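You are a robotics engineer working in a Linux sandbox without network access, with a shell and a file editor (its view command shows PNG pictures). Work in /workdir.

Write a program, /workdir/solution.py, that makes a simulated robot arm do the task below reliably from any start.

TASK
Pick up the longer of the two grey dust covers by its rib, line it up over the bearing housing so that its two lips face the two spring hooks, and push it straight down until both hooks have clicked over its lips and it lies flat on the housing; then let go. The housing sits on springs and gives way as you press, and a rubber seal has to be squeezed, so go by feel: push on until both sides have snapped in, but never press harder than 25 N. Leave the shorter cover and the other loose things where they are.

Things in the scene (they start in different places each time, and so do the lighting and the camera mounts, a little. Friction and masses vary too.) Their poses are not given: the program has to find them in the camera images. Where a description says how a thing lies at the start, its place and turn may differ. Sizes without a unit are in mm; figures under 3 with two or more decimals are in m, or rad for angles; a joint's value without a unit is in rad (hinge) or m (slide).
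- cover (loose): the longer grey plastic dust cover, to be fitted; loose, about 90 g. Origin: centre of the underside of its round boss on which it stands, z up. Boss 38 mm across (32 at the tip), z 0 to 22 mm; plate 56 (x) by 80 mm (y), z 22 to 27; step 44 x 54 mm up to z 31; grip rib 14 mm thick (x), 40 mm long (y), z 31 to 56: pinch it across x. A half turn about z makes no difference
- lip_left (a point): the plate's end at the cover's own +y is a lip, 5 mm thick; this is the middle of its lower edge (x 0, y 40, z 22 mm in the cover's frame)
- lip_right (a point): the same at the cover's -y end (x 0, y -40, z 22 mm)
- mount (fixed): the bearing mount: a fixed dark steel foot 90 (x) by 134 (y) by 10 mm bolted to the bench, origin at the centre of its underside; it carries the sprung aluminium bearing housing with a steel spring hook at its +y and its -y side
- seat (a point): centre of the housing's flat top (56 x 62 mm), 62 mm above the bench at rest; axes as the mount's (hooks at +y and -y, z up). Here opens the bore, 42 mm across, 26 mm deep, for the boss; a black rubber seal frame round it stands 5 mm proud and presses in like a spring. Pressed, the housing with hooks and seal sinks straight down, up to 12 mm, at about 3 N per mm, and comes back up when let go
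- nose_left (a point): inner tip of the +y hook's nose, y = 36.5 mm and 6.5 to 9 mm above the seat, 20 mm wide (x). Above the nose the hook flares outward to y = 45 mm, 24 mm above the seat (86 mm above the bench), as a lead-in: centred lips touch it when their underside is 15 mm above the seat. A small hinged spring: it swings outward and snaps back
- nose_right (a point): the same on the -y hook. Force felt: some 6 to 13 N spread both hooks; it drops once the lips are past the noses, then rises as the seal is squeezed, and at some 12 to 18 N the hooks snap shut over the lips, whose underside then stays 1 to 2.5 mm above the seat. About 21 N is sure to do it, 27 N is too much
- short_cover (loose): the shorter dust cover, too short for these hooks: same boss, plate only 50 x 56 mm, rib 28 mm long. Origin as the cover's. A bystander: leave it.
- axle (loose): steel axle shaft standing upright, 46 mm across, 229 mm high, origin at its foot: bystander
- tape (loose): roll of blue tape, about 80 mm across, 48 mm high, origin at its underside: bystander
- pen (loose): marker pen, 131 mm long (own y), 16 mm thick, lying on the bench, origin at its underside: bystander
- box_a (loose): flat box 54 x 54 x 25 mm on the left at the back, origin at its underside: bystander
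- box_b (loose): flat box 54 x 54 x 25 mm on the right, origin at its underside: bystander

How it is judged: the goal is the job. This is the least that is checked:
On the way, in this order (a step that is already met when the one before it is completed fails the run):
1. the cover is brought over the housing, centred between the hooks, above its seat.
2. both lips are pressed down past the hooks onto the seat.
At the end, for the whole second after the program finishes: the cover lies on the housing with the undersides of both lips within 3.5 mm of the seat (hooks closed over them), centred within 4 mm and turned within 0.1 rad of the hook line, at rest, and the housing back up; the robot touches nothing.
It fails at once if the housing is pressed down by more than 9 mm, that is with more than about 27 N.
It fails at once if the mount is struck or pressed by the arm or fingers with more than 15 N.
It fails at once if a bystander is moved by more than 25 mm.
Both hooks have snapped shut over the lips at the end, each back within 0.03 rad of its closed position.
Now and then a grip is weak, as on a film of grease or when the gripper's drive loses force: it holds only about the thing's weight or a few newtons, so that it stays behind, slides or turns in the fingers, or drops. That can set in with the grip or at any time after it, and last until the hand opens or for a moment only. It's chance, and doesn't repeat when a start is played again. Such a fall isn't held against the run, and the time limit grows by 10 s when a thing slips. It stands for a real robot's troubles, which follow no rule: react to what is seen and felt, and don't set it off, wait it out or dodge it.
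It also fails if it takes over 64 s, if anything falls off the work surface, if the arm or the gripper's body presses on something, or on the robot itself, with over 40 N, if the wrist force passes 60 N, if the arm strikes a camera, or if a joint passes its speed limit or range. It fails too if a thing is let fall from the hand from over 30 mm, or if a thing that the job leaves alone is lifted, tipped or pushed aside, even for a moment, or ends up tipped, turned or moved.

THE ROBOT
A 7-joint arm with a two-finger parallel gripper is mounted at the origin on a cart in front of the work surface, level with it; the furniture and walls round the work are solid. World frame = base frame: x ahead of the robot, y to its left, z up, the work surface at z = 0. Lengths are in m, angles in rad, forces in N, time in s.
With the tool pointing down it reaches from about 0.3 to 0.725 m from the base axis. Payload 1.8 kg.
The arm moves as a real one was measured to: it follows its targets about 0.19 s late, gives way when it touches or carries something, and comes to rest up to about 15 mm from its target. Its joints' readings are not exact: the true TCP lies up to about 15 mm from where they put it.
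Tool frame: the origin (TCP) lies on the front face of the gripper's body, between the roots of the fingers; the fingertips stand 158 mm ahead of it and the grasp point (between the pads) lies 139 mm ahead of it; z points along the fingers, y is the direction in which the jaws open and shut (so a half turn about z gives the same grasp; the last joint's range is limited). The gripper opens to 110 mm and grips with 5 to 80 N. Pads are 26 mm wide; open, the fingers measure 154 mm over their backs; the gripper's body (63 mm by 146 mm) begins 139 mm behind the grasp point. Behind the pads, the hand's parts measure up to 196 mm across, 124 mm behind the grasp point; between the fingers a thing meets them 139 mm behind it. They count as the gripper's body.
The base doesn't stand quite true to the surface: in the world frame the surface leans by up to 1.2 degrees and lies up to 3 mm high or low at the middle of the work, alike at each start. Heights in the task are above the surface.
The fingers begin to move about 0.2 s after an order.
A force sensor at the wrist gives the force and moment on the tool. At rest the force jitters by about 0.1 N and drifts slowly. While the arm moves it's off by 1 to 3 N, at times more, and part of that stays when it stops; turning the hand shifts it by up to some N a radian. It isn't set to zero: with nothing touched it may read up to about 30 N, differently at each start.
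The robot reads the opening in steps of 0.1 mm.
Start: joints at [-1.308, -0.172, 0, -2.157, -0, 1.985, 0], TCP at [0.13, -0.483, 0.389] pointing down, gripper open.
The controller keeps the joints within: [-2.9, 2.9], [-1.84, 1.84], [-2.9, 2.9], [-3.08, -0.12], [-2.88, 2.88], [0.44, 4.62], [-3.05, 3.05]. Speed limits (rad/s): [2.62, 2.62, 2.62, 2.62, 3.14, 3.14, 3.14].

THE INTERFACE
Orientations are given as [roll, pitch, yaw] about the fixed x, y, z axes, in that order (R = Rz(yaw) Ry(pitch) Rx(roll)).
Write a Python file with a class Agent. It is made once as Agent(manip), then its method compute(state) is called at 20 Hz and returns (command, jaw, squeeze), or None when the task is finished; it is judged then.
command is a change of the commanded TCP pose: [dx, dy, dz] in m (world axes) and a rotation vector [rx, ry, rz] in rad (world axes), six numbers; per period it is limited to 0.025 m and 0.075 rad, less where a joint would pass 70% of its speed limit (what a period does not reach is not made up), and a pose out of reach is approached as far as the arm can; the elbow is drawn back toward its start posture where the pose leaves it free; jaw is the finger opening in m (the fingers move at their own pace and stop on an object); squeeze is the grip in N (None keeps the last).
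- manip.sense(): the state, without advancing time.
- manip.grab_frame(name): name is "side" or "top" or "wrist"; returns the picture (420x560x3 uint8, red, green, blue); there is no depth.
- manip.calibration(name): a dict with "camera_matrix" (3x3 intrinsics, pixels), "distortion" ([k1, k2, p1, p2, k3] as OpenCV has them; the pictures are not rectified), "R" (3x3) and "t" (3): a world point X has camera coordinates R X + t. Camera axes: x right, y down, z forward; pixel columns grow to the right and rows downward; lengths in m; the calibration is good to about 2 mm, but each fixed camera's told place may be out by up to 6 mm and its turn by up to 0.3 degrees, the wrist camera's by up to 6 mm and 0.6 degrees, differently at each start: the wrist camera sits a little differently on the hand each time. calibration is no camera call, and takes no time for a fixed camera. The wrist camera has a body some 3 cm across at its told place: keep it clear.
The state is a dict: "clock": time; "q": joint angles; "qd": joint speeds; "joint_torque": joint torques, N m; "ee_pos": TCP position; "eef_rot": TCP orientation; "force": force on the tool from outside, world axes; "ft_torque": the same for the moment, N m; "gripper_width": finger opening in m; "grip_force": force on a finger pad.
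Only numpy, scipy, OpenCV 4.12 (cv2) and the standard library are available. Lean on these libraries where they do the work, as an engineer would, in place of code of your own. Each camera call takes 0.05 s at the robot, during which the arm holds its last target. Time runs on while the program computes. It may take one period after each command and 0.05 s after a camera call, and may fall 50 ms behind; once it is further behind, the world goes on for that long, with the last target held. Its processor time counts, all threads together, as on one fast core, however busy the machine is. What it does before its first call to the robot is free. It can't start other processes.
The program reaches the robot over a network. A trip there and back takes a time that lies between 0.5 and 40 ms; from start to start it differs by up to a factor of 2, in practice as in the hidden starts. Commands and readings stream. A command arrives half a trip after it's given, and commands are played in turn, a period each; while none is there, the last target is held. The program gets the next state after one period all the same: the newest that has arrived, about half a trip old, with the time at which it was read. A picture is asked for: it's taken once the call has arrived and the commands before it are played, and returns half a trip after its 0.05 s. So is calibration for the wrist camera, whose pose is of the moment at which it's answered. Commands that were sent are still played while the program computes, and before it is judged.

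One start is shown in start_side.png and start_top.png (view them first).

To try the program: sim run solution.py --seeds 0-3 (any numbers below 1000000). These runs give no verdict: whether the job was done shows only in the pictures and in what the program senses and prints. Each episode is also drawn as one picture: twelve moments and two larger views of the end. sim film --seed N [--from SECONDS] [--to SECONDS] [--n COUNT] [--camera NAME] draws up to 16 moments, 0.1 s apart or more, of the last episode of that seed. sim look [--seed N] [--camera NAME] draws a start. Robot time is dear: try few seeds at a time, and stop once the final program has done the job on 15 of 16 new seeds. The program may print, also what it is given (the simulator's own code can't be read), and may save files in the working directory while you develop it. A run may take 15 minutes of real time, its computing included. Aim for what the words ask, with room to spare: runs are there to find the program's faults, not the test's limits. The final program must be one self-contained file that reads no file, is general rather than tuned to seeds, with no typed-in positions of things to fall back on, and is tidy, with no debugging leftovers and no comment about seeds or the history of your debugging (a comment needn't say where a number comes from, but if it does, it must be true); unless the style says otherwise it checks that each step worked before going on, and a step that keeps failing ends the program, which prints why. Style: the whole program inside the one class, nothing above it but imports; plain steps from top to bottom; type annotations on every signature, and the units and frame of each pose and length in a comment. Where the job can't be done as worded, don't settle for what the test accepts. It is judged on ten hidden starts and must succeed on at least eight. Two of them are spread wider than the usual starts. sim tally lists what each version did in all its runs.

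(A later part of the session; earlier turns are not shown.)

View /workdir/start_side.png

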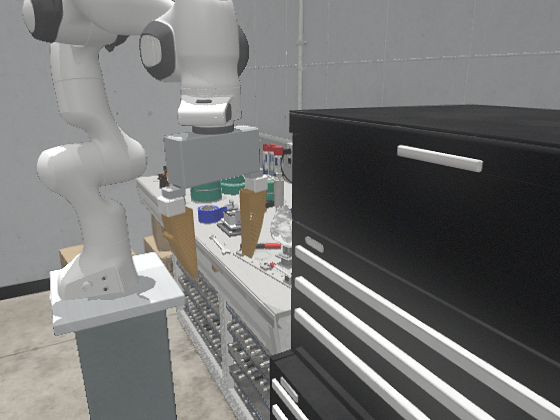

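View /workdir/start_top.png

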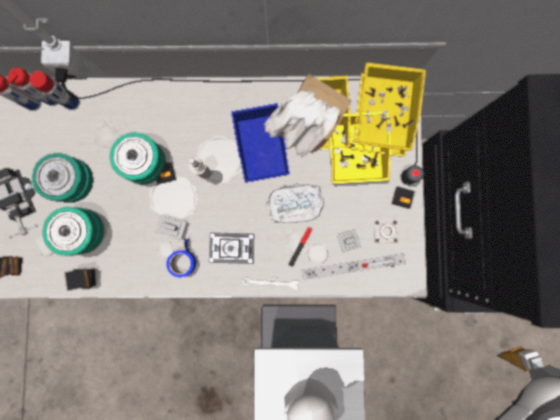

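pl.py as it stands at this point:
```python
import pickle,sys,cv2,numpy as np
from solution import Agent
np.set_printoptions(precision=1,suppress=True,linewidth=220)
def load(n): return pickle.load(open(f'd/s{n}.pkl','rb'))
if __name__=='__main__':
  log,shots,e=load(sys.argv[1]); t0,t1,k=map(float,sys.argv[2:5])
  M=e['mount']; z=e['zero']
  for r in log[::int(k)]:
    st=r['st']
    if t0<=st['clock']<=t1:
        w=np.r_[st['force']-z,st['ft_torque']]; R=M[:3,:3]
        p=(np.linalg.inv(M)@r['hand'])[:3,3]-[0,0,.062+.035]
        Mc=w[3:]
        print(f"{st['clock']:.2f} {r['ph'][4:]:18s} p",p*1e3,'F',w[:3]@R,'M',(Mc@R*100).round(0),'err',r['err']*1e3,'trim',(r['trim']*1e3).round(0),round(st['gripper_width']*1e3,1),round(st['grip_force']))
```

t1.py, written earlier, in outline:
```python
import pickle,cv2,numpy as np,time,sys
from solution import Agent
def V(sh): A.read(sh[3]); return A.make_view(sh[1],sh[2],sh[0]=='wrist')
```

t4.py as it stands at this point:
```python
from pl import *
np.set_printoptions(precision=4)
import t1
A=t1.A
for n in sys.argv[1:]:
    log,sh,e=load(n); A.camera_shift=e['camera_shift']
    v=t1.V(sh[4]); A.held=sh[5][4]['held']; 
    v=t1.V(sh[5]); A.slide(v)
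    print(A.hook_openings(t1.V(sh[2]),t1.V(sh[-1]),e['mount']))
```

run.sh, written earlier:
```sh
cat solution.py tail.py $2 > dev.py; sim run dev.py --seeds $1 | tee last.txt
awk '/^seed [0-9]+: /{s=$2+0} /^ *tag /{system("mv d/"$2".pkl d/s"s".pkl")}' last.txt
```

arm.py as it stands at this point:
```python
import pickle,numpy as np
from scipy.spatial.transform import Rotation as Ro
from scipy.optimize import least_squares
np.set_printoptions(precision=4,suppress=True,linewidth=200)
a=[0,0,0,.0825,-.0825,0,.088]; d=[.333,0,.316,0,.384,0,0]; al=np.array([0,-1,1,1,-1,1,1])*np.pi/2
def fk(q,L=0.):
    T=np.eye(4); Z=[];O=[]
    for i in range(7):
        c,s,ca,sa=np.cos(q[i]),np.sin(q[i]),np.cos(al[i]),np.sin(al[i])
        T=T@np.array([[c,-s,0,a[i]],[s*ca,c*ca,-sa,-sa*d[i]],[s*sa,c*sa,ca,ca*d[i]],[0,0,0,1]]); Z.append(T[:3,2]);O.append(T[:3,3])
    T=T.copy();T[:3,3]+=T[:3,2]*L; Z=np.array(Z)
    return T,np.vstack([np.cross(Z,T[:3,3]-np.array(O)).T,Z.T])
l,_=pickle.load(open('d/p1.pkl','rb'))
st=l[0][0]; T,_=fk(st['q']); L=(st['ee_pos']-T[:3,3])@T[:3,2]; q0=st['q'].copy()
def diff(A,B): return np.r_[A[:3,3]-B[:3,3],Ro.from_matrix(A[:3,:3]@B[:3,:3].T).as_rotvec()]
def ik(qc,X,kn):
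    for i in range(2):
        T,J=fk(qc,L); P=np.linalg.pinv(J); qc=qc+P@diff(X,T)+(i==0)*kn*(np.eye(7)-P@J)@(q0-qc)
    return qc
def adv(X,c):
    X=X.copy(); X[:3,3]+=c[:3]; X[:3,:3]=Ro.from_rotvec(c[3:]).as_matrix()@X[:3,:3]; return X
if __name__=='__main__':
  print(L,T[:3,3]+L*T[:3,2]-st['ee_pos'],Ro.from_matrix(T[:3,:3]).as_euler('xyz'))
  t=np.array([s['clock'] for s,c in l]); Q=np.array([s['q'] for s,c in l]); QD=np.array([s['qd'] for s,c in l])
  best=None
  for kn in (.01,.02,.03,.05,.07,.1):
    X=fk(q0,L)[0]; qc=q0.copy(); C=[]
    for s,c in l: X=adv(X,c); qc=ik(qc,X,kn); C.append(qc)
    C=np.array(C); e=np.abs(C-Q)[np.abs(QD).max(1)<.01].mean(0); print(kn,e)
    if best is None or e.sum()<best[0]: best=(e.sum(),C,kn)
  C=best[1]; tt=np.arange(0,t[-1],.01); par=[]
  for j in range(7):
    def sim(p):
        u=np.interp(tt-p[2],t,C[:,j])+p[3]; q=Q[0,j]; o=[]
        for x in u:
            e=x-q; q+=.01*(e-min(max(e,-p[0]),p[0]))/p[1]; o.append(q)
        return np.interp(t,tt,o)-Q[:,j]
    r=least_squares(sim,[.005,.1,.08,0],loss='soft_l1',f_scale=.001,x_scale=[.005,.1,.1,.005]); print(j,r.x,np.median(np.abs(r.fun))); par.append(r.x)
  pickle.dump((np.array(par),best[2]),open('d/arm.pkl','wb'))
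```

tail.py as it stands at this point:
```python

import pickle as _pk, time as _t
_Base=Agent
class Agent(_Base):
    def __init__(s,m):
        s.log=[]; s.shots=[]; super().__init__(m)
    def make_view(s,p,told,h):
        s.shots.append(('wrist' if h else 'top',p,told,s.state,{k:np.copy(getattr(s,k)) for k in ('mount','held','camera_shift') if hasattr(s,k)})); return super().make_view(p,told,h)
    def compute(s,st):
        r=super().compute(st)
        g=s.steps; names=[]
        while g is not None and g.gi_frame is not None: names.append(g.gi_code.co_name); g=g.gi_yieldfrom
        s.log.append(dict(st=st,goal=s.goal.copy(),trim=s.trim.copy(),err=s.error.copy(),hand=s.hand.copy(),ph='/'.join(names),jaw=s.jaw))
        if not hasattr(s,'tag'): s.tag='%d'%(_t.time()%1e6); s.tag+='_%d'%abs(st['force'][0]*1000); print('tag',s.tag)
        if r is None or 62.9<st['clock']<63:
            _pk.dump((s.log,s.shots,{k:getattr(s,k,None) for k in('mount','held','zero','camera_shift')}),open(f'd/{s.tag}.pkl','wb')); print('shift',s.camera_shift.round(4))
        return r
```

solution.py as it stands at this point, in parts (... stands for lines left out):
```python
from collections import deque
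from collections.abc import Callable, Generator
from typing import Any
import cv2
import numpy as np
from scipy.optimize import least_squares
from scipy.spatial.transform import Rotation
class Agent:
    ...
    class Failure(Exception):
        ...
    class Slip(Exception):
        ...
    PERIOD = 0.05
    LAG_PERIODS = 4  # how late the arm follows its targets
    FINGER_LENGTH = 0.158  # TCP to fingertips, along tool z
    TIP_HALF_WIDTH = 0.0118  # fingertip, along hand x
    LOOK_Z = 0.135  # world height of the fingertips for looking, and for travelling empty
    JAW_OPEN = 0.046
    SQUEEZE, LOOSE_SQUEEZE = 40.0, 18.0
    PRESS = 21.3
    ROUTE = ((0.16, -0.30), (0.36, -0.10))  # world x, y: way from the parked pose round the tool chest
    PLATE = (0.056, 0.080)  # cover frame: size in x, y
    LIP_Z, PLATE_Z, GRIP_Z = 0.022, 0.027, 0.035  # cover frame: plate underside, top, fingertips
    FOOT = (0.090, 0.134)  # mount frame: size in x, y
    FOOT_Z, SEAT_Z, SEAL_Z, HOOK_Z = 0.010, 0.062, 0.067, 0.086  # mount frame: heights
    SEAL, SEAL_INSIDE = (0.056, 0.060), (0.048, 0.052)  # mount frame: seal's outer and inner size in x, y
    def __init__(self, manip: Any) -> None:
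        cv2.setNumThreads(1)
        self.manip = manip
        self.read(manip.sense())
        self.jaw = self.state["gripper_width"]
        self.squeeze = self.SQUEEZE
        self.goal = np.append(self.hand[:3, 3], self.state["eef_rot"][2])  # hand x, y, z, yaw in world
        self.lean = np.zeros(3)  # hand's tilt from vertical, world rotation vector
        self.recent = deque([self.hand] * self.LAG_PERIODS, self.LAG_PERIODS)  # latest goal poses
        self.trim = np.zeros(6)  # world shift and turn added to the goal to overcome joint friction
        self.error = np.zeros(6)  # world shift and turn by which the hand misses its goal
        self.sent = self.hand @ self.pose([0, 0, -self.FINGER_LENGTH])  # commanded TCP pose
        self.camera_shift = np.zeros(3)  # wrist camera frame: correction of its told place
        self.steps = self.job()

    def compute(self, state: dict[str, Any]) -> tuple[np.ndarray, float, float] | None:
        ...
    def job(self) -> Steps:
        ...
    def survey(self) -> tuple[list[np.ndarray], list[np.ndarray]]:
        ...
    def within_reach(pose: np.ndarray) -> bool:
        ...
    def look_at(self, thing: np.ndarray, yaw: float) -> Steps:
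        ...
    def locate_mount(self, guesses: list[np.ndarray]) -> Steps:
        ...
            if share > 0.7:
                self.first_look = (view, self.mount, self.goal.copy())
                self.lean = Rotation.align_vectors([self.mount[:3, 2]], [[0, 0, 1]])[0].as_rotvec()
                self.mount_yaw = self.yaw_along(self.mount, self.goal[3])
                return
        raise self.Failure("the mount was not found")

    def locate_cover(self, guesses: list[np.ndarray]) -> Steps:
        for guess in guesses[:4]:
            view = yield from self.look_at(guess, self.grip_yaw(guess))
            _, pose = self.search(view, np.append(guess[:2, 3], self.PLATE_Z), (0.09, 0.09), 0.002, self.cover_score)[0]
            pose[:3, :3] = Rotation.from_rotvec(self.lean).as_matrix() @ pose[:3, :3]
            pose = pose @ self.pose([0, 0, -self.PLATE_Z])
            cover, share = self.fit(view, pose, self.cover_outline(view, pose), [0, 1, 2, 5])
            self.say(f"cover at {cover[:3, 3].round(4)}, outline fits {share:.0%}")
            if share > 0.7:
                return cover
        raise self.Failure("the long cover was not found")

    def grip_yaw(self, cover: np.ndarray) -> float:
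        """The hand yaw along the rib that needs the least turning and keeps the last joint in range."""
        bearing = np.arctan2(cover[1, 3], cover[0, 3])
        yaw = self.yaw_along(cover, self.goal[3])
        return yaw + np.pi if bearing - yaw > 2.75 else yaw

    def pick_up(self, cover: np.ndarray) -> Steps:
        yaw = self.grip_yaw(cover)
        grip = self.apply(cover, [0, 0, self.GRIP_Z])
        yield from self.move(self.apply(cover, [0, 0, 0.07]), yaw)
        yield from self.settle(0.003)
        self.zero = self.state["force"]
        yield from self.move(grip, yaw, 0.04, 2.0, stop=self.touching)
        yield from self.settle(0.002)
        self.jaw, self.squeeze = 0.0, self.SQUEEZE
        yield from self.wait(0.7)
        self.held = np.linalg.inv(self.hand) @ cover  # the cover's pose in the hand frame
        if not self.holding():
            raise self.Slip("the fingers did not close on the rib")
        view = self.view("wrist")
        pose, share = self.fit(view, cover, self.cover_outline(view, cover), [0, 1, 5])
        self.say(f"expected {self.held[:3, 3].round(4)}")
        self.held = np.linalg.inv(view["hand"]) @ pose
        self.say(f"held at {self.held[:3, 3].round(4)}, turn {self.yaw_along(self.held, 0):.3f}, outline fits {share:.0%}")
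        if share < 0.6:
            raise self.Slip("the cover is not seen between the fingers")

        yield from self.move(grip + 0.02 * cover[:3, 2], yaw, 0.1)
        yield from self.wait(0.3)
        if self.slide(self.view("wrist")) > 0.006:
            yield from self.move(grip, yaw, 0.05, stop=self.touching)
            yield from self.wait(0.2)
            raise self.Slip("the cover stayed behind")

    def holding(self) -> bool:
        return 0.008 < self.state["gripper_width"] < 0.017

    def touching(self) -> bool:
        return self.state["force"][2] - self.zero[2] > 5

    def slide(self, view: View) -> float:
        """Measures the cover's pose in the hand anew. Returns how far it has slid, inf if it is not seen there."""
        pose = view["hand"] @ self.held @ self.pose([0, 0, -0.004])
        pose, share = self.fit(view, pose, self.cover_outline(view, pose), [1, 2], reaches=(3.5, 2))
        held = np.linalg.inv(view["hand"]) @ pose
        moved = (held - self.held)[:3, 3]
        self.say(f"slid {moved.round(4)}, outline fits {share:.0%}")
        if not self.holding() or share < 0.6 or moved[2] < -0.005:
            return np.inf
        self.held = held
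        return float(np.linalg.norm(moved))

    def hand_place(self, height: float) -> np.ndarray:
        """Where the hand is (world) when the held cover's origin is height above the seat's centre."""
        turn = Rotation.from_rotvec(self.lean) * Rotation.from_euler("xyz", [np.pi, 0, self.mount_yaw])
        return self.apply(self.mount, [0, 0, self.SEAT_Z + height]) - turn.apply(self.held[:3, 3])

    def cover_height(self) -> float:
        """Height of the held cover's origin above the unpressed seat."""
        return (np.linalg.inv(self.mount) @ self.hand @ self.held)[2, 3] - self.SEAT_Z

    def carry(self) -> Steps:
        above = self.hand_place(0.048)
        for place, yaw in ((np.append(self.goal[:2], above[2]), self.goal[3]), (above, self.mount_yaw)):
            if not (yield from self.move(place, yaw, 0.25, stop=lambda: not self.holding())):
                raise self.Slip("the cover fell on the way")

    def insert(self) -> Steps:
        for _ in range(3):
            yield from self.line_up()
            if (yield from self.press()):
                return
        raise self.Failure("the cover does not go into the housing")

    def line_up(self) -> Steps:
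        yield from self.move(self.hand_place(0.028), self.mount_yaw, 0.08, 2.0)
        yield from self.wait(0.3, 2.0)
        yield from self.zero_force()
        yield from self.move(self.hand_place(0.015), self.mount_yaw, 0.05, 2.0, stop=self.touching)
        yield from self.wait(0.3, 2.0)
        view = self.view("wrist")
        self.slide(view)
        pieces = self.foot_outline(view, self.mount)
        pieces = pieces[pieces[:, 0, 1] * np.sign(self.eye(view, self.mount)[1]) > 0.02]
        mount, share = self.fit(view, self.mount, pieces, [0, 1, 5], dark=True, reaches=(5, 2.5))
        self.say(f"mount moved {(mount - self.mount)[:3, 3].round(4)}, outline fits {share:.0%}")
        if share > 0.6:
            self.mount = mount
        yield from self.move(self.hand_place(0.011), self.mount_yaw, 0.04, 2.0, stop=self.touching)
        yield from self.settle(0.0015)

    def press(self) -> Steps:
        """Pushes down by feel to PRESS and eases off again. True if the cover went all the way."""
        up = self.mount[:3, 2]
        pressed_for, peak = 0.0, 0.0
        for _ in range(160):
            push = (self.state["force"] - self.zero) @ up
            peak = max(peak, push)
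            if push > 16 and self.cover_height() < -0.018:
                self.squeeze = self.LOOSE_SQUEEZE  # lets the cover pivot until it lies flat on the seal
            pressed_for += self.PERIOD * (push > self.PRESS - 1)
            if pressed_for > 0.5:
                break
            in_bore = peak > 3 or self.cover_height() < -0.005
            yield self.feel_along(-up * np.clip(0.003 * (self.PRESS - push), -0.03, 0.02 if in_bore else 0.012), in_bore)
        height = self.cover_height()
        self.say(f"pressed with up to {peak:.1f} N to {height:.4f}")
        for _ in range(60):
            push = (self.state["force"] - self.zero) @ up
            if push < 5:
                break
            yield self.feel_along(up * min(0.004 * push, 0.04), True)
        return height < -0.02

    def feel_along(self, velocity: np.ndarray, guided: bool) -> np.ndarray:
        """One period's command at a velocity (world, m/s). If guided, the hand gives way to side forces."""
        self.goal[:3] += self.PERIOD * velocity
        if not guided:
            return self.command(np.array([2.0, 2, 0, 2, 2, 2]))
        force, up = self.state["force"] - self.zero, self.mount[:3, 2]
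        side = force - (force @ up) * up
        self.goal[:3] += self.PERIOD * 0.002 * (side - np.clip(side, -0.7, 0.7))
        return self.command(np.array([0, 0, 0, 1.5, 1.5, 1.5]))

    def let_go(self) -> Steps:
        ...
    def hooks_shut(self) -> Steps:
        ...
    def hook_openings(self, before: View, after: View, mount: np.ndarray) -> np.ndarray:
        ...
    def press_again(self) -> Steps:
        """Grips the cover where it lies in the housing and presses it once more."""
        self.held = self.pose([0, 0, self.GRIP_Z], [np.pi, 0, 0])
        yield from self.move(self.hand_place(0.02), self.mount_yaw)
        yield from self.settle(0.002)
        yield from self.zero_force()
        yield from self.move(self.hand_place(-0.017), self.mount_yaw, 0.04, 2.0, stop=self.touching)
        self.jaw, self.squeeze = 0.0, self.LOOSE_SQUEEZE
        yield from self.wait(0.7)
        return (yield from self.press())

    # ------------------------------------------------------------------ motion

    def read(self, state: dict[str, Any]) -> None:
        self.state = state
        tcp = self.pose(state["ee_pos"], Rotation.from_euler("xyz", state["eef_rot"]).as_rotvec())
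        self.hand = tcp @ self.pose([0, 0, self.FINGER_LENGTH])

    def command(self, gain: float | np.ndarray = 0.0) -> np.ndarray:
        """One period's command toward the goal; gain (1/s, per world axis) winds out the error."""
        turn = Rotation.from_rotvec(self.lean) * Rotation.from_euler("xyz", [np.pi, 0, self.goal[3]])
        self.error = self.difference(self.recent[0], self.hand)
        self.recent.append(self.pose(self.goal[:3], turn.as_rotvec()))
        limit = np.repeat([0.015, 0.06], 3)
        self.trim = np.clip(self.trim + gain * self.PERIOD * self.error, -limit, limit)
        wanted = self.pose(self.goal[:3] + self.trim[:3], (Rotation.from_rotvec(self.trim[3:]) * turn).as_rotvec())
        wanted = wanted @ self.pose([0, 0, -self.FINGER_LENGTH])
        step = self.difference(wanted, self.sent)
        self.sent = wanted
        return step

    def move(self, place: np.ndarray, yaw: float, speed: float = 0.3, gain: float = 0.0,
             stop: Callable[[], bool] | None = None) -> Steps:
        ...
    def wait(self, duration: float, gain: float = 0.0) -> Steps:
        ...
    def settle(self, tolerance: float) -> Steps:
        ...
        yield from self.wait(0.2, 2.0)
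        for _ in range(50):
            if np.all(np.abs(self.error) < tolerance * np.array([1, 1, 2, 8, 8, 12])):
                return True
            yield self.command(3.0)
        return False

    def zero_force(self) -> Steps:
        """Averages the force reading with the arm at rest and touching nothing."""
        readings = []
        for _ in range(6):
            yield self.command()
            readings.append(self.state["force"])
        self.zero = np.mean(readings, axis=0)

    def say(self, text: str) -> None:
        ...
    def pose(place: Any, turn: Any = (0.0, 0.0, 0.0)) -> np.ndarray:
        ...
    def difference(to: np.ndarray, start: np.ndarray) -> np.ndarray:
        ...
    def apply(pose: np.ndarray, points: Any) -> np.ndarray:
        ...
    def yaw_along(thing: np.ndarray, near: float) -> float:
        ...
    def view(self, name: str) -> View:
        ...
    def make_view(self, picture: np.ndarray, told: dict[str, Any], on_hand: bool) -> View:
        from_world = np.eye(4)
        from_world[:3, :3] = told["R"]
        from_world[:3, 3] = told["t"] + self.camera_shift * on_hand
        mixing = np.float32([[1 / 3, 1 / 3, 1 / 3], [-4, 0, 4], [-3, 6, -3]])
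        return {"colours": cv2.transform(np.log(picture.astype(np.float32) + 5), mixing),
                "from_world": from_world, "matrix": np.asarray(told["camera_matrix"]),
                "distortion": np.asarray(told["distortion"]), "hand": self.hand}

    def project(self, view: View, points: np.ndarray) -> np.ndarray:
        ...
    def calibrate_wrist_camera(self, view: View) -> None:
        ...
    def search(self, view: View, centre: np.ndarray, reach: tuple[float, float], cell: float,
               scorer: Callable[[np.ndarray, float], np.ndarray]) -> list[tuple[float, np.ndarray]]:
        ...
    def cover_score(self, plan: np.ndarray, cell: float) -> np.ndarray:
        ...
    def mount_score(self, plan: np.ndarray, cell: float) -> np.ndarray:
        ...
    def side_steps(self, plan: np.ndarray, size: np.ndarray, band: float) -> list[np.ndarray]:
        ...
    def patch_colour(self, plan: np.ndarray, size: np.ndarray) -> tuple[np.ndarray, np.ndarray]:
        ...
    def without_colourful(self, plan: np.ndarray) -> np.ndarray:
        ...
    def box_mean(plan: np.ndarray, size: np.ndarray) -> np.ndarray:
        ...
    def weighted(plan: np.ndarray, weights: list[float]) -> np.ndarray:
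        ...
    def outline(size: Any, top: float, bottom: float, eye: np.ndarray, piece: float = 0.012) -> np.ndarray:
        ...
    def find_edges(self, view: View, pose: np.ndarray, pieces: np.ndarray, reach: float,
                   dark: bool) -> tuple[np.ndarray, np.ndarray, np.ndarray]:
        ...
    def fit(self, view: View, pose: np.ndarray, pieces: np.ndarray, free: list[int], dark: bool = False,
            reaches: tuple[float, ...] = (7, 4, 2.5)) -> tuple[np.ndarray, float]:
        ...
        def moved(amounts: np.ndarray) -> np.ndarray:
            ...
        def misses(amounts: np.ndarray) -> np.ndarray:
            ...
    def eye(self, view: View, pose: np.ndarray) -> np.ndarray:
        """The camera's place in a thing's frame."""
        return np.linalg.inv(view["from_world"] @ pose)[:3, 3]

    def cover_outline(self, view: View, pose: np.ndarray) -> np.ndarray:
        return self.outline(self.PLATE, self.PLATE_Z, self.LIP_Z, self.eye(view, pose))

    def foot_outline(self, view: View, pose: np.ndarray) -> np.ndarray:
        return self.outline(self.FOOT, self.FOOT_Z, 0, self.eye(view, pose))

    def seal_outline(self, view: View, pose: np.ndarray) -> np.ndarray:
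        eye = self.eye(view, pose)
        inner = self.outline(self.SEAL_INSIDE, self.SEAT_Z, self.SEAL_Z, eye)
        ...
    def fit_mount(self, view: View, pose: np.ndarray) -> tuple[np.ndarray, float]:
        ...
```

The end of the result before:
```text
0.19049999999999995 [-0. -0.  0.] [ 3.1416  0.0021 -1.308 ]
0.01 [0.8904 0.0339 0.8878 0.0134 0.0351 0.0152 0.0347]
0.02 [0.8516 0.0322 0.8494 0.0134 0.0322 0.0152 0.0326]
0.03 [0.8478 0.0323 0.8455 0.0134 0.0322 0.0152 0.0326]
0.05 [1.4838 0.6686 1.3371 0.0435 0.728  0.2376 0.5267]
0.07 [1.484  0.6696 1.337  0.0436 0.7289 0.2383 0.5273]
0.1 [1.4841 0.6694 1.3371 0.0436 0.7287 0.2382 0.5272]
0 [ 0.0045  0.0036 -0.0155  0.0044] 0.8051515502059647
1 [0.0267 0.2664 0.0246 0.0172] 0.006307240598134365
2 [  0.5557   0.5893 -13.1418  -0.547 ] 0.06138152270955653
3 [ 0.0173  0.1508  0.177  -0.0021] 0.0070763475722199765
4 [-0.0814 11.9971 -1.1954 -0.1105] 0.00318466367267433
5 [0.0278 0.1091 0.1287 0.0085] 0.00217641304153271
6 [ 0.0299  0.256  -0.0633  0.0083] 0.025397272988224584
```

```bash
cd /workdir; sed -i 's/@(q0-qc)/@((q0-qc)*np.array([0,0,1,0,0,0,0]))/; s/for kn in (.01,.02,.03,.05,.07,.1)/for kn in (.02,.03,.04,.05,.06,.08,.1)/' arm.py; python3 arm.py
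```

```text
0.19049999999999995 [-0. -0.  0.] [ 3.1416  0.0021 -1.308 ]
0.02 [0.0529 0.016  0.0551 0.0136 0.0109 0.0154 0.009 ]
0.03 [0.0068 0.016  0.0061 0.0136 0.0121 0.0154 0.0081]
0.04 [0.0181 0.016  0.0158 0.0136 0.0124 0.0154 0.0078]
0.05 [0.0245 0.016  0.0223 0.0136 0.0125 0.0154 0.0077]
0.06 [0.0272 0.016  0.025  0.0136 0.0126 0.0154 0.0077]
0.08 [0.0289 0.016  0.0266 0.0136 0.0127 0.0154 0.0076]
0.1 [0.0292 0.016  0.0269 0.0136 0.0127 0.0154 0.0076]
scipy/optimize/_lsq/least_squares.py:235: RuntimeWarning: overflow encountered in square
  z = (f / f_scale) ** 2
/workdir/arm.py:36: RuntimeWarning: overflow encountered in scalar divide
  e=x-q; q+=.01*(e-min(max(e,-p[0]),p[0]))/p[1]; o.append(q)
/workdir/arm.py:36: RuntimeWarning: invalid value encountered in scalar add
  e=x-q; q+=.01*(e-min(max(e,-p[0]),p[0]))/p[1]; o.append(q)
scipy/optimize/_numdiff.py:687: RuntimeWarning: overflow encountered in divide
  df_dx = [delf / delx for delf, delx in zip(df, dx)]
Traceback (most recent call last):
  File "/workdir/arm.py", line 38, in <module>
    r=least_squares(sim,[.005,.1,.08,0],loss='soft_l1',f_scale=.001,x_scale=[.005,.1,.1,.005]); print(j,r.x,np.median(np.abs(r.fun))); par.append(r.x)
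ValueError: array must not contain infs or NaNs
```

```bash
cd /workdir; sed -i 's/loss=.soft_l1.,f_scale=.001/bounds=([0,.02,0,-.03],[.05,.5,.3,.03]),loss="soft_l1",f_scale=.001/; s/for kn in (.02,.03,.04,.05,.06,.08,.1)/for kn in (.028,.03,.032)/' arm.py; python3 arm.py
```

```text
0.19049999999999995 [-0. -0.  0.] [ 3.1416  0.0021 -1.308 ]
0.028 [0.0083 0.016  0.0098 0.0136 0.012  0.0154 0.0082]
0.03 [0.0068 0.016  0.0061 0.0136 0.0121 0.0154 0.0081]
0.032 [0.0082 0.016  0.0063 0.0136 0.0122 0.0154 0.008 ]
0 [0.0195 0.02   0.     0.0278] 0.017051762193166425
1 [0.0115 0.0645 0.2467 0.011 ] 0.0031666201256098907
2 [ 0.0174  0.02    0.     -0.03  ] 0.020069217233479895
3 [ 0.0171  0.137   0.1853 -0.0014] 0.006408263463760999
4 [ 0.0192  0.3184  0.     -0.0012] 0.0011911159178580788
5 [0.0204 0.0846 0.1657 0.0003] 0.0017416357981294706
6 [ 0.015   0.0842  0.1525 -0.0044] 0.0027548034857730608
```

```bash
cd /workdir; cat > arm2.py <<'E'
from arm import *
t=np.array([s['clock'] for s,c in l]); Q=np.array([s['q'] for s,c in l])
X=fk(q0,L)[0]; E=[];XS=[]
for s,c in l: X=adv(X,c); T,J=fk(s['q'],L); E.append(np.linalg.pinv(J)@diff(X,T))
E=np.array(E)
for i in range(0,len(t),6):
    if 4<t[i]<26: print(round(t[i],2),(E[i]*1e3).round(1),(l[i][0]['qd']*1e3).round(0))
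E
python3 arm2.py
```

```text
4.01 [  1.4  24.4   6.2  35.7 -21.4  -4.7  27.9] [ 139.  211. -125.  171.  -60.   -0.   50.]
4.31 [  1.4   8.5   4.2  19.1 -17.3  -4.9  23.2] [ 131.    1. -120.   12.   -9.   -0.   13.]
4.61 [  0.9   9.2   3.6  18.5 -17.1  -4.9  22.4] [ 113.   -0. -111.   -0.   -7.   -0.    5.]
4.97 [  1.4  18.6   4.5   1.1 -19.3  21.2  24. ] [ 83.   1. -79.   0.  -7.  -0.   6.]
5.27 [  2.9  47.3   6.1 -65.9 -26.  119.7  27.9] [  94.  140.  -84. -152.  -40.  291.   30.]
5.57 [  4.1  39.2   2.5 -37.6 -27.2  89.6  29.6] [  90.  259.  -83. -203.  -61.  415.   39.]
5.87 [  4.2  -5.6   0.6  -6.4 -18.9  22.4  25. ] [ 76.  52. -74.  -8.  -2.  62.   3.]
6.17 [  3.7  -7.7   0.3  -6.2 -17.1  17.1  23.7] [ 67.   0. -65.   1.   1.   3.   1.]
6.47 [  3.5  -7.9   0.4  -6.2 -15.5  16.7  22.5] [ 58.  -0. -60.   0.   1.  -0.  -0.]
6.82 [  2.3  -4.8   1.5  -8.  -15.   21.3  -8.9] [ 43.   1. -42.   0.  -0.   1.   1.]
7.12 [  -3.1   10.5    4.   -15.1  -16.5   40.2 -122.5] [  42.    3.  -31.  -25.   -6.   46. -344.]
7.42 [ -2.7  12.6   3.3  -9.7 -16.4  35.5 -96.8] [  23.   59.  -28.  -34.   -5.   86. -461.]
7.72 [  0.6   0.5   0.7  -5.8 -14.2  21.6 -21.5] [ 37.  15. -37.  -0.  -1.  17. -98.]
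8.02 [  0.6  -0.2   0.1  -5.8 -12.4  20.4 -12.1] [ 38.  -0. -38.   0.   1.  -0.  -9.]
8.32 [  0.5  -0.3   0.1  -5.8 -11.   20.3 -11.9] [ 32.   1. -33.  -1.   1.  -0.  -2.]
8.68 [ 4.3 -6.7  3.6 -8.1 -9.2 16.2 -5.3] [ 26.  -1. -23.   0.  -0.   0.   0.]
8.98 [ 17.6 -35.9  14.2 -17.9  -5.9  -2.9  28. ] [88. -3.  1. -0. -1.  0. -0.]
9.28 [ 13.8 -43.8  10.5 -21.8  -3.1 -19.   37.4] [126. -74.  -0.  -5.  -0. -10. 106.]
9.57 [  2.3 -25.6   1.1 -16.7  -2.  -12.9  18.3] [ 20. -33.   0. -18.   0. -10.  20.]
9.88 [  2.2 -23.4   1.  -13.8  -1.9 -12.6  17.4] [ 10.  -0. -14.  -4.  -1.   0.   0.]
10.18 [  2.4 -23.4   1.3 -13.6  -1.5 -12.6  17.1] [ 25.   0. -25.   0.  -0.   0.   1.]
10.53 [  7.  -30.7   5.1 -17.4  -0.7 -16.   30. ] [ 20.  -0. -16.   0.   0.   0.   5.]
10.83 [ 32.5 -74.3  27.2 -40.3   2.8 -35.   99.5] [130. -79.  -1. -25.  -0. -65. 213.]
11.13 [  56.7 -109.9   55.2  -49.7   15.6  -57.8  172.5] [ 238. -232.  169.  -43.    0. -192.  584.]
11.43 [ 58.7 -86.5  67.7  -8.8  32.5 -76.1 194.1] [ 309. -266.  254.   -0.   62. -246.  785.]
11.73 [ 41.  -22.9  55.9  53.8  27.6 -78.8 160.6] [ 291. -116.  209.  164.   39. -252.  732.]
12.03 [ 17.3   8.5  25.9  53.1  18.2 -51.9  84.9] [ 208.   -1.   68.  177.   -0. -162.  443.]
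12.33 [  1.9  14.2   3.   29.5  13.7 -25.5  22.3] [ 64.   1.  -0.  44.  -1. -42. 111.]
12.63 [  1.1  14.    1.6  26.5  10.8 -21.6  14. ] [ 80.   8. -93.  -1.   0.   0.  -0.]
12.93 [  1.7  12.8   2.9  26.4   7.3 -21.4  15.7] [ 86.   3. -80.  -0.  -0.  -1.   9.]
13.29 [  1.3  14.9   4.2  24.5   3.4 -17.7  25.7] [ 51.   2. -50.  -1.   1.  -1.   4.]
13.59 [  2.6  38.9  20.8  -4.4  -2.   40.2 145.2] [ 67.  62. -28.  -0.  -0.  -0. 328.]
13.89 [  7.1  55.2  27.2 -34.7 -12.6 101.3 228. ] [ 114.  218.   -0. -100.   -0.  298.  824.]
14.19 [  8.3  30.8  11.  -13.8 -22.3  63.6 141.8] [ 97. 217.   0. -65. -35. 254. 679.]
14.49 [  2.6  -3.3   1.4  -5.8 -19.1  24.9  36.7] [ 63.  29. -57.   0.  -3.  31. 120.]
14.79 [  3.5  -4.1   2.4  -5.7 -18.8  22.4  25.8] [ 55.  -0. -60.  -0.   0.   2.   5.]
15.09 [  3.5  -4.2   2.4  -5.7 -18.5  22.3  24.7] [ 53.   0. -53.   0.  -0.   0.   2.]
15.45 [  1.1  -7.5   0.2  -9.7 -17.6  23.   19.7] [ 38.  -1. -40.  -1.   0.  -0.   0.]
15.75 [ -8.  -25.3  -8.2 -31.5 -14.8  27.   -6.6] [ 14.   0. -70.  -6.  -1.   0.   0.]
16.05 [-10.3 -42.4  -9.9 -46.2 -11.3  29.3 -31.6] [   0.  -36. -104.  -63.   -0.   14.  -76.]
16.35 [ -2.6 -33.   -2.5 -34.  -11.3  27.5 -19.2] [  1. -52. -57. -54.   0.   6. -57.]
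16.65 [  0.8 -24.3   0.8 -25.  -11.3  26.  -12.3] [-1. -8. -2. -9. -2.  4. -2.]
16.95 [  1.  -23.9   1.  -24.  -11.4  25.3 -12. ] [ 12.  -0. -15.  -0.  -0.   0.  -1.]
17.25 [  1.  -23.8   1.  -24.  -11.6  25.3 -11.8] [ 15.  -0. -15.  -0.  -0.   1.  -0.]
17.66 [  0.  -16.5   0.1 -15.  -12.3  23.4 -13.3] [ 11.  -0. -14.  -0.   0.   4.  -3.]
17.96 [ -0.8   0.   -0.8   5.3 -13.5  17.3 -14.4] [  3.   0. -20.  -0.   0.  11. -15.]
18.26 [  0.6   7.4   0.6  14.1 -13.8  12.8 -11.6] [  4.   0. -15.   4.   0.   2. -12.]
18.56 [  1.1   7.5   1.2  12.4 -13.8  12.8 -10.4] [10.  0. -8.  1.  0. -0.  1.]
18.86 [  1.1   6.6   1.1  11.4 -13.7  13.  -10.2] [ 8.  0. -7.  1.  0.  1. -1.]
19.16 [  2.5  -5.3   2.5  -3.2 -13.1  15.7  -7.4] [11.  0. -3. -0. -1.  1. -0.]
19.46 [  2.8 -20.6   2.8 -22.  -12.4  19.3  -3.7] [16.  1. -1.  0. -0. -1. -1.]
19.76 [  1.4 -23.8   1.5 -23.6 -12.3  20.   -2.8] [ 10.  -1.  -3. -12.  -1.   1.  -0.]
20.06 [  1.3 -23.8   1.4 -22.3 -12.4  19.9  -2.7] [ 5. -0. -7. -0. -0. -1. -1.]
20.36 [  2.5 -22.5   2.5 -20.7 -12.4  19.7  -0.5] [ 6.  0. -6. -1. -0.  0. -0.]
20.66 [  6.  -16.1   6.1 -12.8 -12.4  18.3  10. ] [25. -0. -0. -0.  1.  1. -0.]
20.96 [  5.3 -10.9   5.5  -6.5 -12.5  17.2  18.2] [31. -0.  0.  0. -0. -0.  0.]
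21.26 [  2.8 -10.5   3.   -6.  -12.6  17.1  18.8] [ 5.  1. -1.  1.  1. -0.  0.]
21.56 [  2.7 -10.5   2.8  -6.  -12.6  17.1  18.8] [-0.  0.  1. -1. -0.  0.  0.]
21.86 [  0.2 -13.6   0.3  -9.9 -12.7  17.7  13.9] [ 0.  1. -5. -0.  0. -1. -0.]
22.16 [ -2.6 -20.7  -2.5 -18.6 -12.8  19.2   2.7] [ -0.   0. -32.   0.  -1.   1.   0.]
22.46 [ -0.6 -23.8  -0.5 -22.3 -13.   19.9  -2.2] [  0.  -0. -22.  -0.   0.   1.   0.]
22.76 [  0.7 -23.8   0.7 -22.3 -13.1  19.9  -2.2] [ 1.  0.  0.  0.  0.  0. -0.]
23.06 [  0.6 -24.2   0.7 -22.  -13.1  19.1  -2.2] [ 0.  0.  0. -0.  0. -1. -0.]
23.36 [  0.6 -29.6   0.7 -16.7 -13.1   7.6  -2.1] [  0. -12.   1.   1.   0.  -0.   0.]
23.66 [  0.5 -29.2   0.7  -9.5 -13.1  -7.3  -2. ] [  0. -38.   0.  -1.  -1.   0.  -0.]
23.96 [  0.4 -21.1   0.8  -7.7 -13.  -10.6  -2.1] [ -0. -18.  -0.  -0.   1.   1.  -0.]
24.26 [  0.4 -19.6   0.8  -7.6 -13.  -10.6  -2.1] [ 0. -1. -0. -0. -0. -1.  0.]
24.56 [  0.4 -17.9   0.8  -9.1 -13.   -7.4  -2.2] [-0.  1. -0. -0. -1. -0. -1.]
24.86 [  0.5 -10.3   0.8 -15.9 -13.    7.4  -2.3] [ -0.   0.  -1. -11.  -0.   0.  -0.]
25.16 [  0.5  -4.2   0.9 -13.4 -13.   19.   -2.3] [ -0.  -0.   0. -31.   1.  -0.  -0.]
25.46 [  0.6  -3.8   1.   -8.4 -13.   19.8  -2.2] [-0. -0. -0. -4.  0.  1.  0.]
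25.76 [  0.6  -4.    1.   -8.1 -13.   19.4  -2.8] [-0.  1. -0. -0.  1. -0.  2.]
```

```bash
cd /workdir; cat > arm3.py <<'E'
from arm import *
from collections import deque
from multiprocessing import Pool
def P(p,R): T=np.eye(4);T[:3,:3]=R;T[:3,3]=p;return T
def trial(args):
    seed,kp,ki,kz,v,plan=args
    r=np.random.default_rng(seed); D=np.array([.005,.016,.005,.02,.013,.018,.015])*r.uniform(.7,1.2,7); bias=np.array([0,-.008,0,0,0,.002,0]); tau=.11
    LL=L+.158; m=np.array([r.uniform(.43,.62),r.uniform(.13,.38),.097]); R=Ro.from_euler('xyz',[np.pi,0,-1.57+r.uniform(-.5,.5)]).as_matrix()
    s=m+[r.uniform(-.05,.05),r.choice([-.1,.1]),.048]
    def ik2(qc,X,n=2):
        for i in range(n):
            T,J=fk(qc,LL); Pi=np.linalg.pinv(J); qc=qc+Pi@diff(X,T)+(i==0)*.03*(np.eye(7)-Pi@J)@(-qc*np.eye(7)[2])
        return qc
    qc=ik2(np.array([.4,0.1,0.05,-2.2,0,2.3,2.]),P(s,R),10); q=qc+D*r.uniform(-1,1,7)
    buf=deque([qc]*3,3); rec=deque([P(s,R)]*4,4); trim=r.normal(size=6)*np.repeat([.003,.01],3); goal=s.copy(); errs=[]; n=[0]
    def tick(g,p):
        nonlocal q,qc,trim
        H=fk(q,LL)[0]; e=diff(rec[0],H); rec.append(P(goal,R)); w=np.array([1,1,kz,1,1,1])
        trim=trim+g*.05*e*w; u=trim+p*e*w
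        qc=ik2(qc,P(goal+u[:3],Ro.from_rotvec(u[3:]).as_matrix()@R)); buf.append(qc)
        for k in range(5):
            x=buf[0 if k<3 else 1]-bias-q; q=q+.01*(x-np.clip(x,-D,D))/tau
        n[0]+=1
        if -.006<H[2,3]-m[2]<.003: errs.append([np.hypot(*e[:2]),np.hypot(*e[3:5])])
        return e
    def move(p,T,g,pp):
        nonlocal goal
        a=goal.copy()
        for u in np.linspace(0,1,int(T*20)+2)[1:]: goal=a+(p-a)*u*u*(3-2*u); tick(g,pp)
    up=np.array([0,0,1.])
    move(m+.048*up,1,0,0)
    move(m+.028*up,.4,ki,kp); move(goal,.6,ki,kp); move(m+.015*up,.4,ki,kp); move(goal,.3,ki,kp)
    m[:2]+=r.normal(size=2)*.0015
    move(m+.011*up,.2,ki,kp)
    for i in range(plan):
        e=tick(ki,kp)
        if i>3 and np.abs(e[:2]).max()<.001:break
    kz=0
    while goal[2]-m[2]>-.03: goal=goal-up*v*.05; tick(ki,kp)
    return *np.max(errs,axis=0)*1e3,n[0]*.05
if __name__=='__main__':
  with Pool(4) as p:
    for c in [(0,2,1,.012,40),(0,2,0,.012,40),(0,3,0,.012,40),(.7,4,0,.012,40),(1,5,0,.012,40),(1,5,1,.012,40),(1.5,6,0,.012,40),(1.5,4,0,.012,40),(2,6,0,.012,40),(1,5,0,.008,40),(1,5,0,.012,0),(1.5,8,0,.012,40)]:
        o=np.array(p.map(trial,[(s,*c) for s in range(24)])); print(c,o.mean(0).round(2),o.max(0).round(2))
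E
OMP_NUM_THREADS=1 python3 arm3.py
```

```text
(0, 2, 1, 0.012, 40) [0.85 2.23 7.36] [4.66 8.54 8.65]
(0, 2, 0, 0.012, 40) [1.41 3.93 7.7 ] [ 6.79 19.81  8.65]
(0, 3, 0, 0.012, 40) [0.57 1.5  7.3 ] [ 5.4  17.74  7.8 ]
(0.7, 4, 0, 0.012, 40) [0.16 0.33 6.95] [0.78 1.71 7.15]
(1, 5, 0, 0.012, 40) [0.15 0.33 6.94] [0.8  1.69 7.1 ]
(1, 5, 1, 0.012, 40) [0.47 1.15 7.23] [ 3.08 11.12  8.45]
(1.5, 6, 0, 0.012, 40) [0.12 0.31 6.96] [0.4  1.41 7.15]
(1.5, 4, 0, 0.012, 40) [0.17 0.42 6.94] [0.64 1.61 7.15]
(2, 6, 0, 0.012, 40) [0.35 0.75 6.94] [1.  3.1 7.1]
(1, 5, 0, 0.008, 40) [0.1  0.28 8.64] [0.43 1.6  8.8 ]
(1, 5, 0, 0.012, 0) [0.17 0.34 6.65] [0.89 1.52 6.65]
(1.5, 8, 0, 0.012, 40) [0.1  0.21 6.94] [0.24 0.84 7.1 ]
```

```bash
cd /workdir; python3 - <<'E'
s=open('solution.py').read()
def rep(a,b,new):
    global s
    i=s.index(a); j=s.index(b,i); s=s[:i]+new+s[j:]
rep("    def command(self","    def zero_force",'''    def command(self, feedback: np.ndarray | float = 0.0) -> np.ndarray:
        """One period's command toward the goal. feedback is the part of the error to work against."""
        turn = Rotation.from_rotvec(self.lean) * Rotation.from_euler("xyz", [np.pi, 0, self.goal[3]])
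        self.recent.append(self.pose(self.goal[:3], turn.as_rotvec()))
        limit = np.repeat([0.015, 0.07], 3)
        feedback = np.clip(feedback, -limit / 3, limit / 3)
        self.trim = np.clip(self.trim + 4.5 * self.PERIOD * feedback, -limit, limit)
        offset = self.trim + 0.9 * feedback
        wanted = self.pose(self.goal[:3] + offset[:3], (Rotation.from_rotvec(offset[3:]) * turn).as_rotvec())
        wanted = wanted @ self.pose([0, 0, -self.FINGER_LENGTH])
        step = self.difference(wanted, self.sent)
        self.sent = wanted
        return step

    def error(self) -> np.ndarray:
        """World shift and turn by which the hand misses its goal, allowing for its lag. The height
        is left out: correcting it would reverse the joints, and their friction would swing the hand."""
        return self.difference(self.recent[0], self.hand) * [1, 1, 0, 1, 1, 1]

    def move(self, place: np.ndarray, yaw: float, speed: float = 0.3, loaded: bool = False) -> Steps:
        """Takes the hand straight to place (world) at a peak speed in m/s; if loaded, watches the grip."""
        start, end = self.goal.copy(), np.append(place, yaw)
        distance, turn = np.linalg.norm((end - start)[:3]), abs(yaw - start[3])
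        duration = max(1.5 * distance / speed, 1.5 * turn / 1.2, 2.2 * np.sqrt(distance))
        for share in np.linspace(0, 1, int(duration / self.PERIOD) + 2)[1:]:
            if loaded and not self.holding():
                raise self.Slip("the cover fell on the way")
            self.goal = start + (end - start) * share**2 * (3 - 2 * share)
            yield self.command()

    def lower(self, place: np.ndarray, speed: float = 0.04) -> Steps:
        """Sinks precisely over place (world) until the hand is down at it, or touches something."""
        self.goal[:2] = place[:2]
        for _ in range(100):
            remaining = self.hand[2, 3] - place[2]
            if remaining < 0.0015 or self.state["force"][2] - self.zero[2] > 5:
                return
            self.goal[2] -= self.PERIOD * np.clip(2.5 * remaining, 0.008, speed)
            yield self.command(self.error())
        raise self.Failure("the hand does not come down")

    def wait(self, duration: float) -> Steps:
        for _ in range(round(duration / self.PERIOD)):
            yield self.command()

    def settle(self, tolerance: float) -> Steps:
        """Steers until the hand stays within tolerance (m) of the point below or above its goal."""
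        calm = 0
        for _ in range(50):
            yield self.command(self.error())
            calm = calm + 1 if np.all(np.abs(self.error()) < tolerance * np.repeat([1, 10], 3)) else 0
            if calm == self.LAG_PERIODS + 1:
                return
        self.say("the hand did not quite settle")

''')
s=s.replace("        self.error = np.zeros(6)  # world shift and turn by which the hand misses its goal\n","")
rep("    def locate_cover(","    def grip_yaw",'''    def locate_cover(self, guesses: list[np.ndarray]) -> Steps:
        for guess in guesses[:4]:
            view = yield from self.look_at(guess, self.grip_yaw(guess))
            for _, pose in self.search(view, np.append(guess[:2, 3], self.PLATE_Z), (0.13, 0.13), 0.002, self.cover_score)[:3]:
                pose[:3, :3] = Rotation.from_rotvec(self.lean).as_matrix() @ pose[:3, :3]
                pose = pose @ self.pose([0, 0, -self.PLATE_Z])
                cover, share = self.fit(view, pose, self.cover_outline(view, pose), [0, 1, 2, 5])
                self.say(f"cover at {cover[:3, 3].round(4)}, outline fits {share:.0%}")
                if share > 0.7 and abs(cover[2, 3]) < 0.025:
                    return cover
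        raise self.Failure("the long cover was not found")

''')
rep("    def pick_up(","    def hand_place",'''    def pick_up(self, cover: np.ndarray) -> Steps:
        yaw = self.grip_yaw(cover)
        grip = self.apply(cover, [0, 0, self.GRIP_Z])
        yield from self.move(self.apply(cover, [0, 0, 0.072]), yaw)
        yield from self.settle(0.003)
        self.zero = self.state["force"]
        yield from self.lower(grip)
        yield from self.settle(0.002)
        yield from self.close(self.SQUEEZE)
        view = self.view("wrist")
        pose, share = self.fit(view, cover, self.held_outline(view, cover), [0, 1, 5])
        self.say(f"expected {(np.linalg.inv(self.hand) @ cover)[:3, 3].round(4)}")
        self.held = np.linalg.inv(view["hand"]) @ pose
        self.say(f"held at {self.held[:3, 3].round(4)}, turn {self.yaw_along(self.held, 0):.3f}, outline fits {share:.0%}")
        if share < 0.6:
            raise self.Slip("the cover is not seen between the fingers")

        yield from self.move(self.goal[:3] + 0.026 * cover[:3, 2], yaw, 0.1, loaded=True)
        yield from self.wait(0.3)
        if self.slide(self.view("wrist")) > 0.007:
            yield from self.lower(grip + [0, 0, 0.004])
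            raise self.Slip("the cover stayed behind")

    def close(self, squeeze: float) -> Steps:
        self.jaw, self.squeeze = 0.0, squeeze
        yield from self.wait(0.7)
        if not self.holding():
            raise self.Slip("the fingers did not close on the rib")

    def holding(self) -> bool:
        return 0.008 < self.state["gripper_width"] < 0.017

    def slide(self, view: View) -> float:
        """Measures the cover's pose in the hand anew, from its lips. Returns how far it has slid,
        inf if it is not seen there."""
        pose = view["hand"] @ self.held @ self.pose([0, 0, -0.003])
        pieces = self.held_outline(view, pose)
        pose, share = self.fit(view, pose, pieces[pieces[:, 2, 0] == 0], [1, 2], reaches=(4, 2))
        held = np.linalg.inv(view["hand"]) @ pose
        moved = (held - self.held)[:3, 3]
        self.say(f"slid {moved.round(4)}, outline fits {share:.0%}")
        if share < 0.6 or moved[2] < -0.005:
            return np.inf
        self.held = held
        return float(np.linalg.norm(moved))

''')
rep("    def carry(","    def insert",'''    def carry(self) -> Steps:
        above = self.hand_place(0.05)
        yield from self.move(np.append(self.goal[:2], above[2]), self.goal[3], 0.25, loaded=True)
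        yield from self.move(above, self.mount_yaw, 0.25, loaded=True)

''')
rep("    def line_up(","    def press(",'''    def line_up(self) -> Steps:
        yield from self.move(self.hand_place(0.04), self.mount_yaw, 0.08, loaded=True)
        yield from self.settle(0.002)
        yield from self.zero_force()
        yield from self.lower(self.hand_place(0.016))
        yield from self.settle(0.002)
        if not self.holding():
            raise self.Slip("the cover fell over the housing")
        view = self.view("wrist")
        self.slide(view)
        pieces = self.foot_outline(view, self.mount)
        pieces = pieces[pieces[:, 0, 1] * np.sign(self.eye(view, self.mount)[1]) > 0.02]
        mount, share = self.fit(view, self.mount, pieces, [0, 1, 5], dark=True, reaches=(5, 2.5))
        self.say(f"mount moved {(mount - self.mount)[:3, 3].round(4)}, outline fits {share:.0%}")
        if share > 0.6:
            self.mount = mount
        self.goal[:2] = self.hand_place(0.012)[:2]
        yield from self.settle(0.001)

''')
s=s.replace("return self.command(np.array([2.0, 2, 0, 2, 2, 2]))","return self.command(self.error())")
s=s.replace("        return self.command(np.array([0, 0, 0, 1.5, 1.5, 1.5]))","""        turn = self.error()[3:]
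        return self.command(np.append(np.zeros(3), 0.6 * (turn - np.clip(turn, -0.008, 0.008))))""")
rep("        yield from self.move(self.hand_place(-0.017)","        return (yield from self.press())",'''        yield from self.lower(self.hand_place(-0.017))
        yield from self.close(self.LOOSE_SQUEEZE)
''')
s=s.replace('''    def foot_outline(''','''    def held_outline(self, view: View, pose: np.ndarray) -> np.ndarray:
        """The cover's outline, plus the bit of the far lip that shows in the gap between the fingers."""
        far = np.array([0, -np.sign(self.eye(view, pose)[1]), 0])
        lip = far * self.PLATE[1] / 2 + [0, 0, self.PLATE_Z]
        gap = [[lip + [x, 0, 0], [0.001, 0, 0], far] for x in (-0.002, 0, 0.002)]
        return np.vstack([self.cover_outline(view, pose), gap])

    def foot_outline(''')
open('solution.py','w').write(s)
E
sed -i 's/s.error.copy()/s.error()/' tail.py
cat > t4.py <<'E'
from pl import *
np.set_printoptions(precision=4)
import t1
A=t1.A
for n in sys.argv[1:]:
    log,sh,e=load(n); A.camera_shift=e['camera_shift']
    for k in (4,5,6):
        A.held=sh[5][4]['held']; v=t1.V(sh[k]); A.slide(v)
E
python3 t4.py 0 2 && bash run.sh 3-8
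```

```text
 10.2 s  slid [-0.0002  0.      0.0011], outline fits 100%
 10.9 s  slid [-0.0002  0.      0.0009], outline fits 100%
 15.4 s  slid [-0.0001  0.      0.001 ], outline fits 100%
 10.9 s  slid [-0.0003 -0.      0.0019], outline fits 100%
 11.6 s  slid [-0.0004 -0.      0.0021], outline fits 100%
 16.9 s  slid [0.0001 0.     0.0003], outline fits 100%
seed 3: ran (29.83 s, 0.64 s of it while the program computed)
  peaks (forces smoothed over 0.04 s; joint_speed as a share of its limit): {'wrist_N': 19.54, 'joint_speed': 0.57}
  printed:
    tag 218371_4853
      4.8 s  mount at [0.5735 0.2121 0.0008], up [-0.037  0.032  0.999], outline fits 95%
      7.1 s  cover at [ 0.5242 -0.1036  0.0073], outline fits 100%
     10.9 s  expected [0.     0.0009 0.0336]
     10.9 s  held at [-0.0008  0.      0.0336], turn 0.001, outline fits 100%
     11.7 s  slid [ 0.0001 -0.     -0.0003], outline fits 100%
     17.0 s  the hand did not quite settle
     18.5 s  slid [0.0003 0.     0.0003], outline fits 100%
     18.5 s  mount moved [-0.0021  0.0012 -0.0001], outline fits 100%
     25.3 s  pressed with up to 20.7 N to -0.0268
     28.5 s  hooks stand open by [-0.0002  0.0002]
     28.5 s  done: both hooks are shut over the lips
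    shift [-0.0001 -0.     -0.0057]
seed 4: ran (49.37 s, 0.63 s of it while the program computed)
  peaks (forces smoothed over 0.04 s; joint_speed as a share of its limit): {'wrist_N': 20.56, 'joint_speed': 0.41}
  printed:
    tag 218373_12143
      5.0 s  mount at [ 0.5279  0.32   -0.002 ], up [-0.034  0.024  0.999], outline fits 94%
      6.7 s  cover at [0.4882 0.5213 0.0013], outline fits 100%
     10.0 s  the hand did not quite settle
     12.6 s  expected [-0.0003  0.0021  0.0348]
     12.6 s  held at [-0.0066  0.0009  0.0348], turn -0.027, outline fits 64%
     13.4 s  slid [ 0.0023 -0.0001 -0.0006], outline fits 71%
     17.7 s  slid [0.     0.     0.0001], outline fits 100%
     17.7 s  mount moved [-0.0033  0.0008 -0.0001], outline fits 100%
     22.9 s  pressed with up to 20.8 N to -0.0041
     26.9 s  slid [-0.0042  0.0002  0.008 ], outline fits 86%
     26.9 s  mount moved [ 0.0007 -0.0004  0.    ], outline fits 100%
     33.3 s  pressed with up to 20.5 N to -0.0166
     37.3 s  slid [-0.0036  0.0001  0.0071], outline fits 100%
     37.3 s  mount moved [ 0.0001 -0.0004  0.    ], outline fits 100%
     44.7 s  pressed with up to 20.9 N to -0.0394
     48.0 s  hooks stand open by [-0.0002  0.0002]
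     48.0 s  done: both hooks are shut over the lips
    shift [-0.     -0.0024 -0.0012]
seed 5: ran (29.39 s, 0.7 s of it while the program computed)
  peaks (forces smoothed over 0.04 s; joint_speed as a share of its limit): {'wrist_N': 19.91, 'joint_speed': 0.61}
  printed:
    tag 218372_2301
      4.8 s  mount at [ 5.793e-01  2.227e-01 -4.000e-04], up [-0.032  0.032  0.999], outline fits 98%
      6.8 s  cover at [ 0.5438 -0.1272  0.0077], outline fits 100%
     10.6 s  expected [-0.0002  0.0004  0.0334]
     10.6 s  held at [-0.0013 -0.0002  0.0334], turn 0.003, outline fits 100%
     11.3 s  slid [-0.0003  0.      0.0016], outline fits 100%
     16.9 s  the hand did not quite settle
     18.3 s  slid [-0.0013  0.      0.0034], outline fits 100%
     18.3 s  mount moved [-0.0017  0.001  -0.0001], outline fits 100%
     24.8 s  pressed with up to 20.5 N to -0.0278
     28.0 s  hooks stand open by [-0.0002  0.0002]
     28.0 s  done: both hooks are shut over the lips
    shift [ 0.0019 -0.005  -0.0041]
seed 6: ran (31.32 s, 1.03 s of it while the program computed)
  peaks (forces smoothed over 0.04 s; joint_speed as a share of its limit): {'wrist_N': 19.32, 'joint_speed': 0.36}
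  printed:
    tag 218372_5302
      5.1 s  mount at [0.5252 0.2274 0.0009], up [-0.034  0.028  0.999], outline fits 97%
      6.7 s  cover at [0.4124 0.3688 0.0021], outline fits 100%
     12.3 s  expected [0.0021 0.0008 0.0341]
     12.3 s  held at [0.0032 0.0002 0.0341], turn -0.003, outline fits 100%
     13.0 s  slid [ 0.0001 -0.     -0.0003], outline fits 100%
     17.5 s  the hand did not quite settle
     18.9 s  slid [-0.0005  0.      0.0009], outline fits 71%
     18.9 s  mount moved [-0.0015  0.0003 -0.0001], outline fits 100%
     26.9 s  pressed with up to 20.9 N to -0.0281
     30.0 s  hooks stand open by [-0.0002  0.0002]
     30.0 s  done: both hooks are shut over the lips
    shift [ 0.0017  0.0012 -0.0075]
seed 7: ran (32.14 s, 0.75 s of it while the program computed)
  peaks (forces smoothed over 0.04 s; joint_speed as a share of its limit): {'wrist_N': 20.04, 'joint_speed': 0.61}
  printed:
    tag 218421_2875
      5.2 s  mount at [6.102e-01 2.883e-01 4.000e-04], up [-0.028  0.022  0.999], outline fits 95%
      7.2 s  cover at [ 0.4777 -0.0549  0.0051], outline fits 100%
     10.7 s  expected [-0.001  -0.0001  0.0334]
     10.7 s  held at [-0.0027  0.0001  0.0334], turn -0.003, outline fits 100%
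     11.4 s  slid [-0.0002  0.      0.0008], outline fits 100%
     17.1 s  the hand did not quite settle
     18.5 s  slid [0.0001 0.     0.0006], outline fits 100%
     18.5 s  mount moved [-0.0017 -0.0007 -0.    ], outline fits 100%
     27.5 s  pressed with up to 20.8 N to -0.0257
     30.8 s  hooks stand open by [-0.0002  0.    ]
     30.8 s  done: both hooks are shut over the lips
    shift [-0.0013  0.0007 -0.005 ]
seed 8: ran (37.28 s, 0.67 s of it while the program computed)
  peaks (forces smoothed over 0.04 s; joint_speed as a share of its limit): {'wrist_N': 20.53, 'joint_speed': 0.42}
  printed:
    tag 218424_234
      5.0 s  mount at [ 0.5841  0.3222 -0.0008], up [-0.031  0.03   0.999], outline fits 95%
      6.3 s  cover at [0.4847 0.3067 0.0016], outline fits 90%
     11.2 s  the hand did not quite settle
     12.0 s  expected [0.0021 0.0012 0.0355]
     12.0 s  held at [-0.0005  0.0001  0.0355], turn 0.004, outline fits 100%
     12.7 s  slid [ 0.0004 -0.     -0.0017], outline fits 100%
     17.1 s  slid [ 0.0008 -0.     -0.0024], outline fits 100%
     17.1 s  mount moved [-0.0021  0.0004 -0.0001], outline fits 100%
     22.4 s  pressed with up to 20.6 N to -0.0043
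     26.3 s  slid [-0.0007  0.      0.0011], outline fits 100%
     26.3 s  mount moved [ 0.0001 -0.0001  0.    ], outline fits 100%
     32.7 s  pressed with up to 21.0 N to -0.0223
     35.9 s  hooks stand open by [-0.0002  0.0002]
     35.9 s  done: both hooks are shut over the lips
    shift [-0.0014  0.0014 -0.0049]
seed 3 drawn, picture: /workdir/pics/film_12_3.png
seed 4 drawn, picture: /workdir/pics/film_12_4.png
seed 5 drawn, picture: /workdir/pics/film_12_5.png
seed 6 drawn, picture: /workdir/pics/film_12_6.png
seed 7 drawn, picture: /workdir/pics/film_12_7.png
seed 8 drawn, picture: /workdir/pics/film_12_8.png
6 run
```

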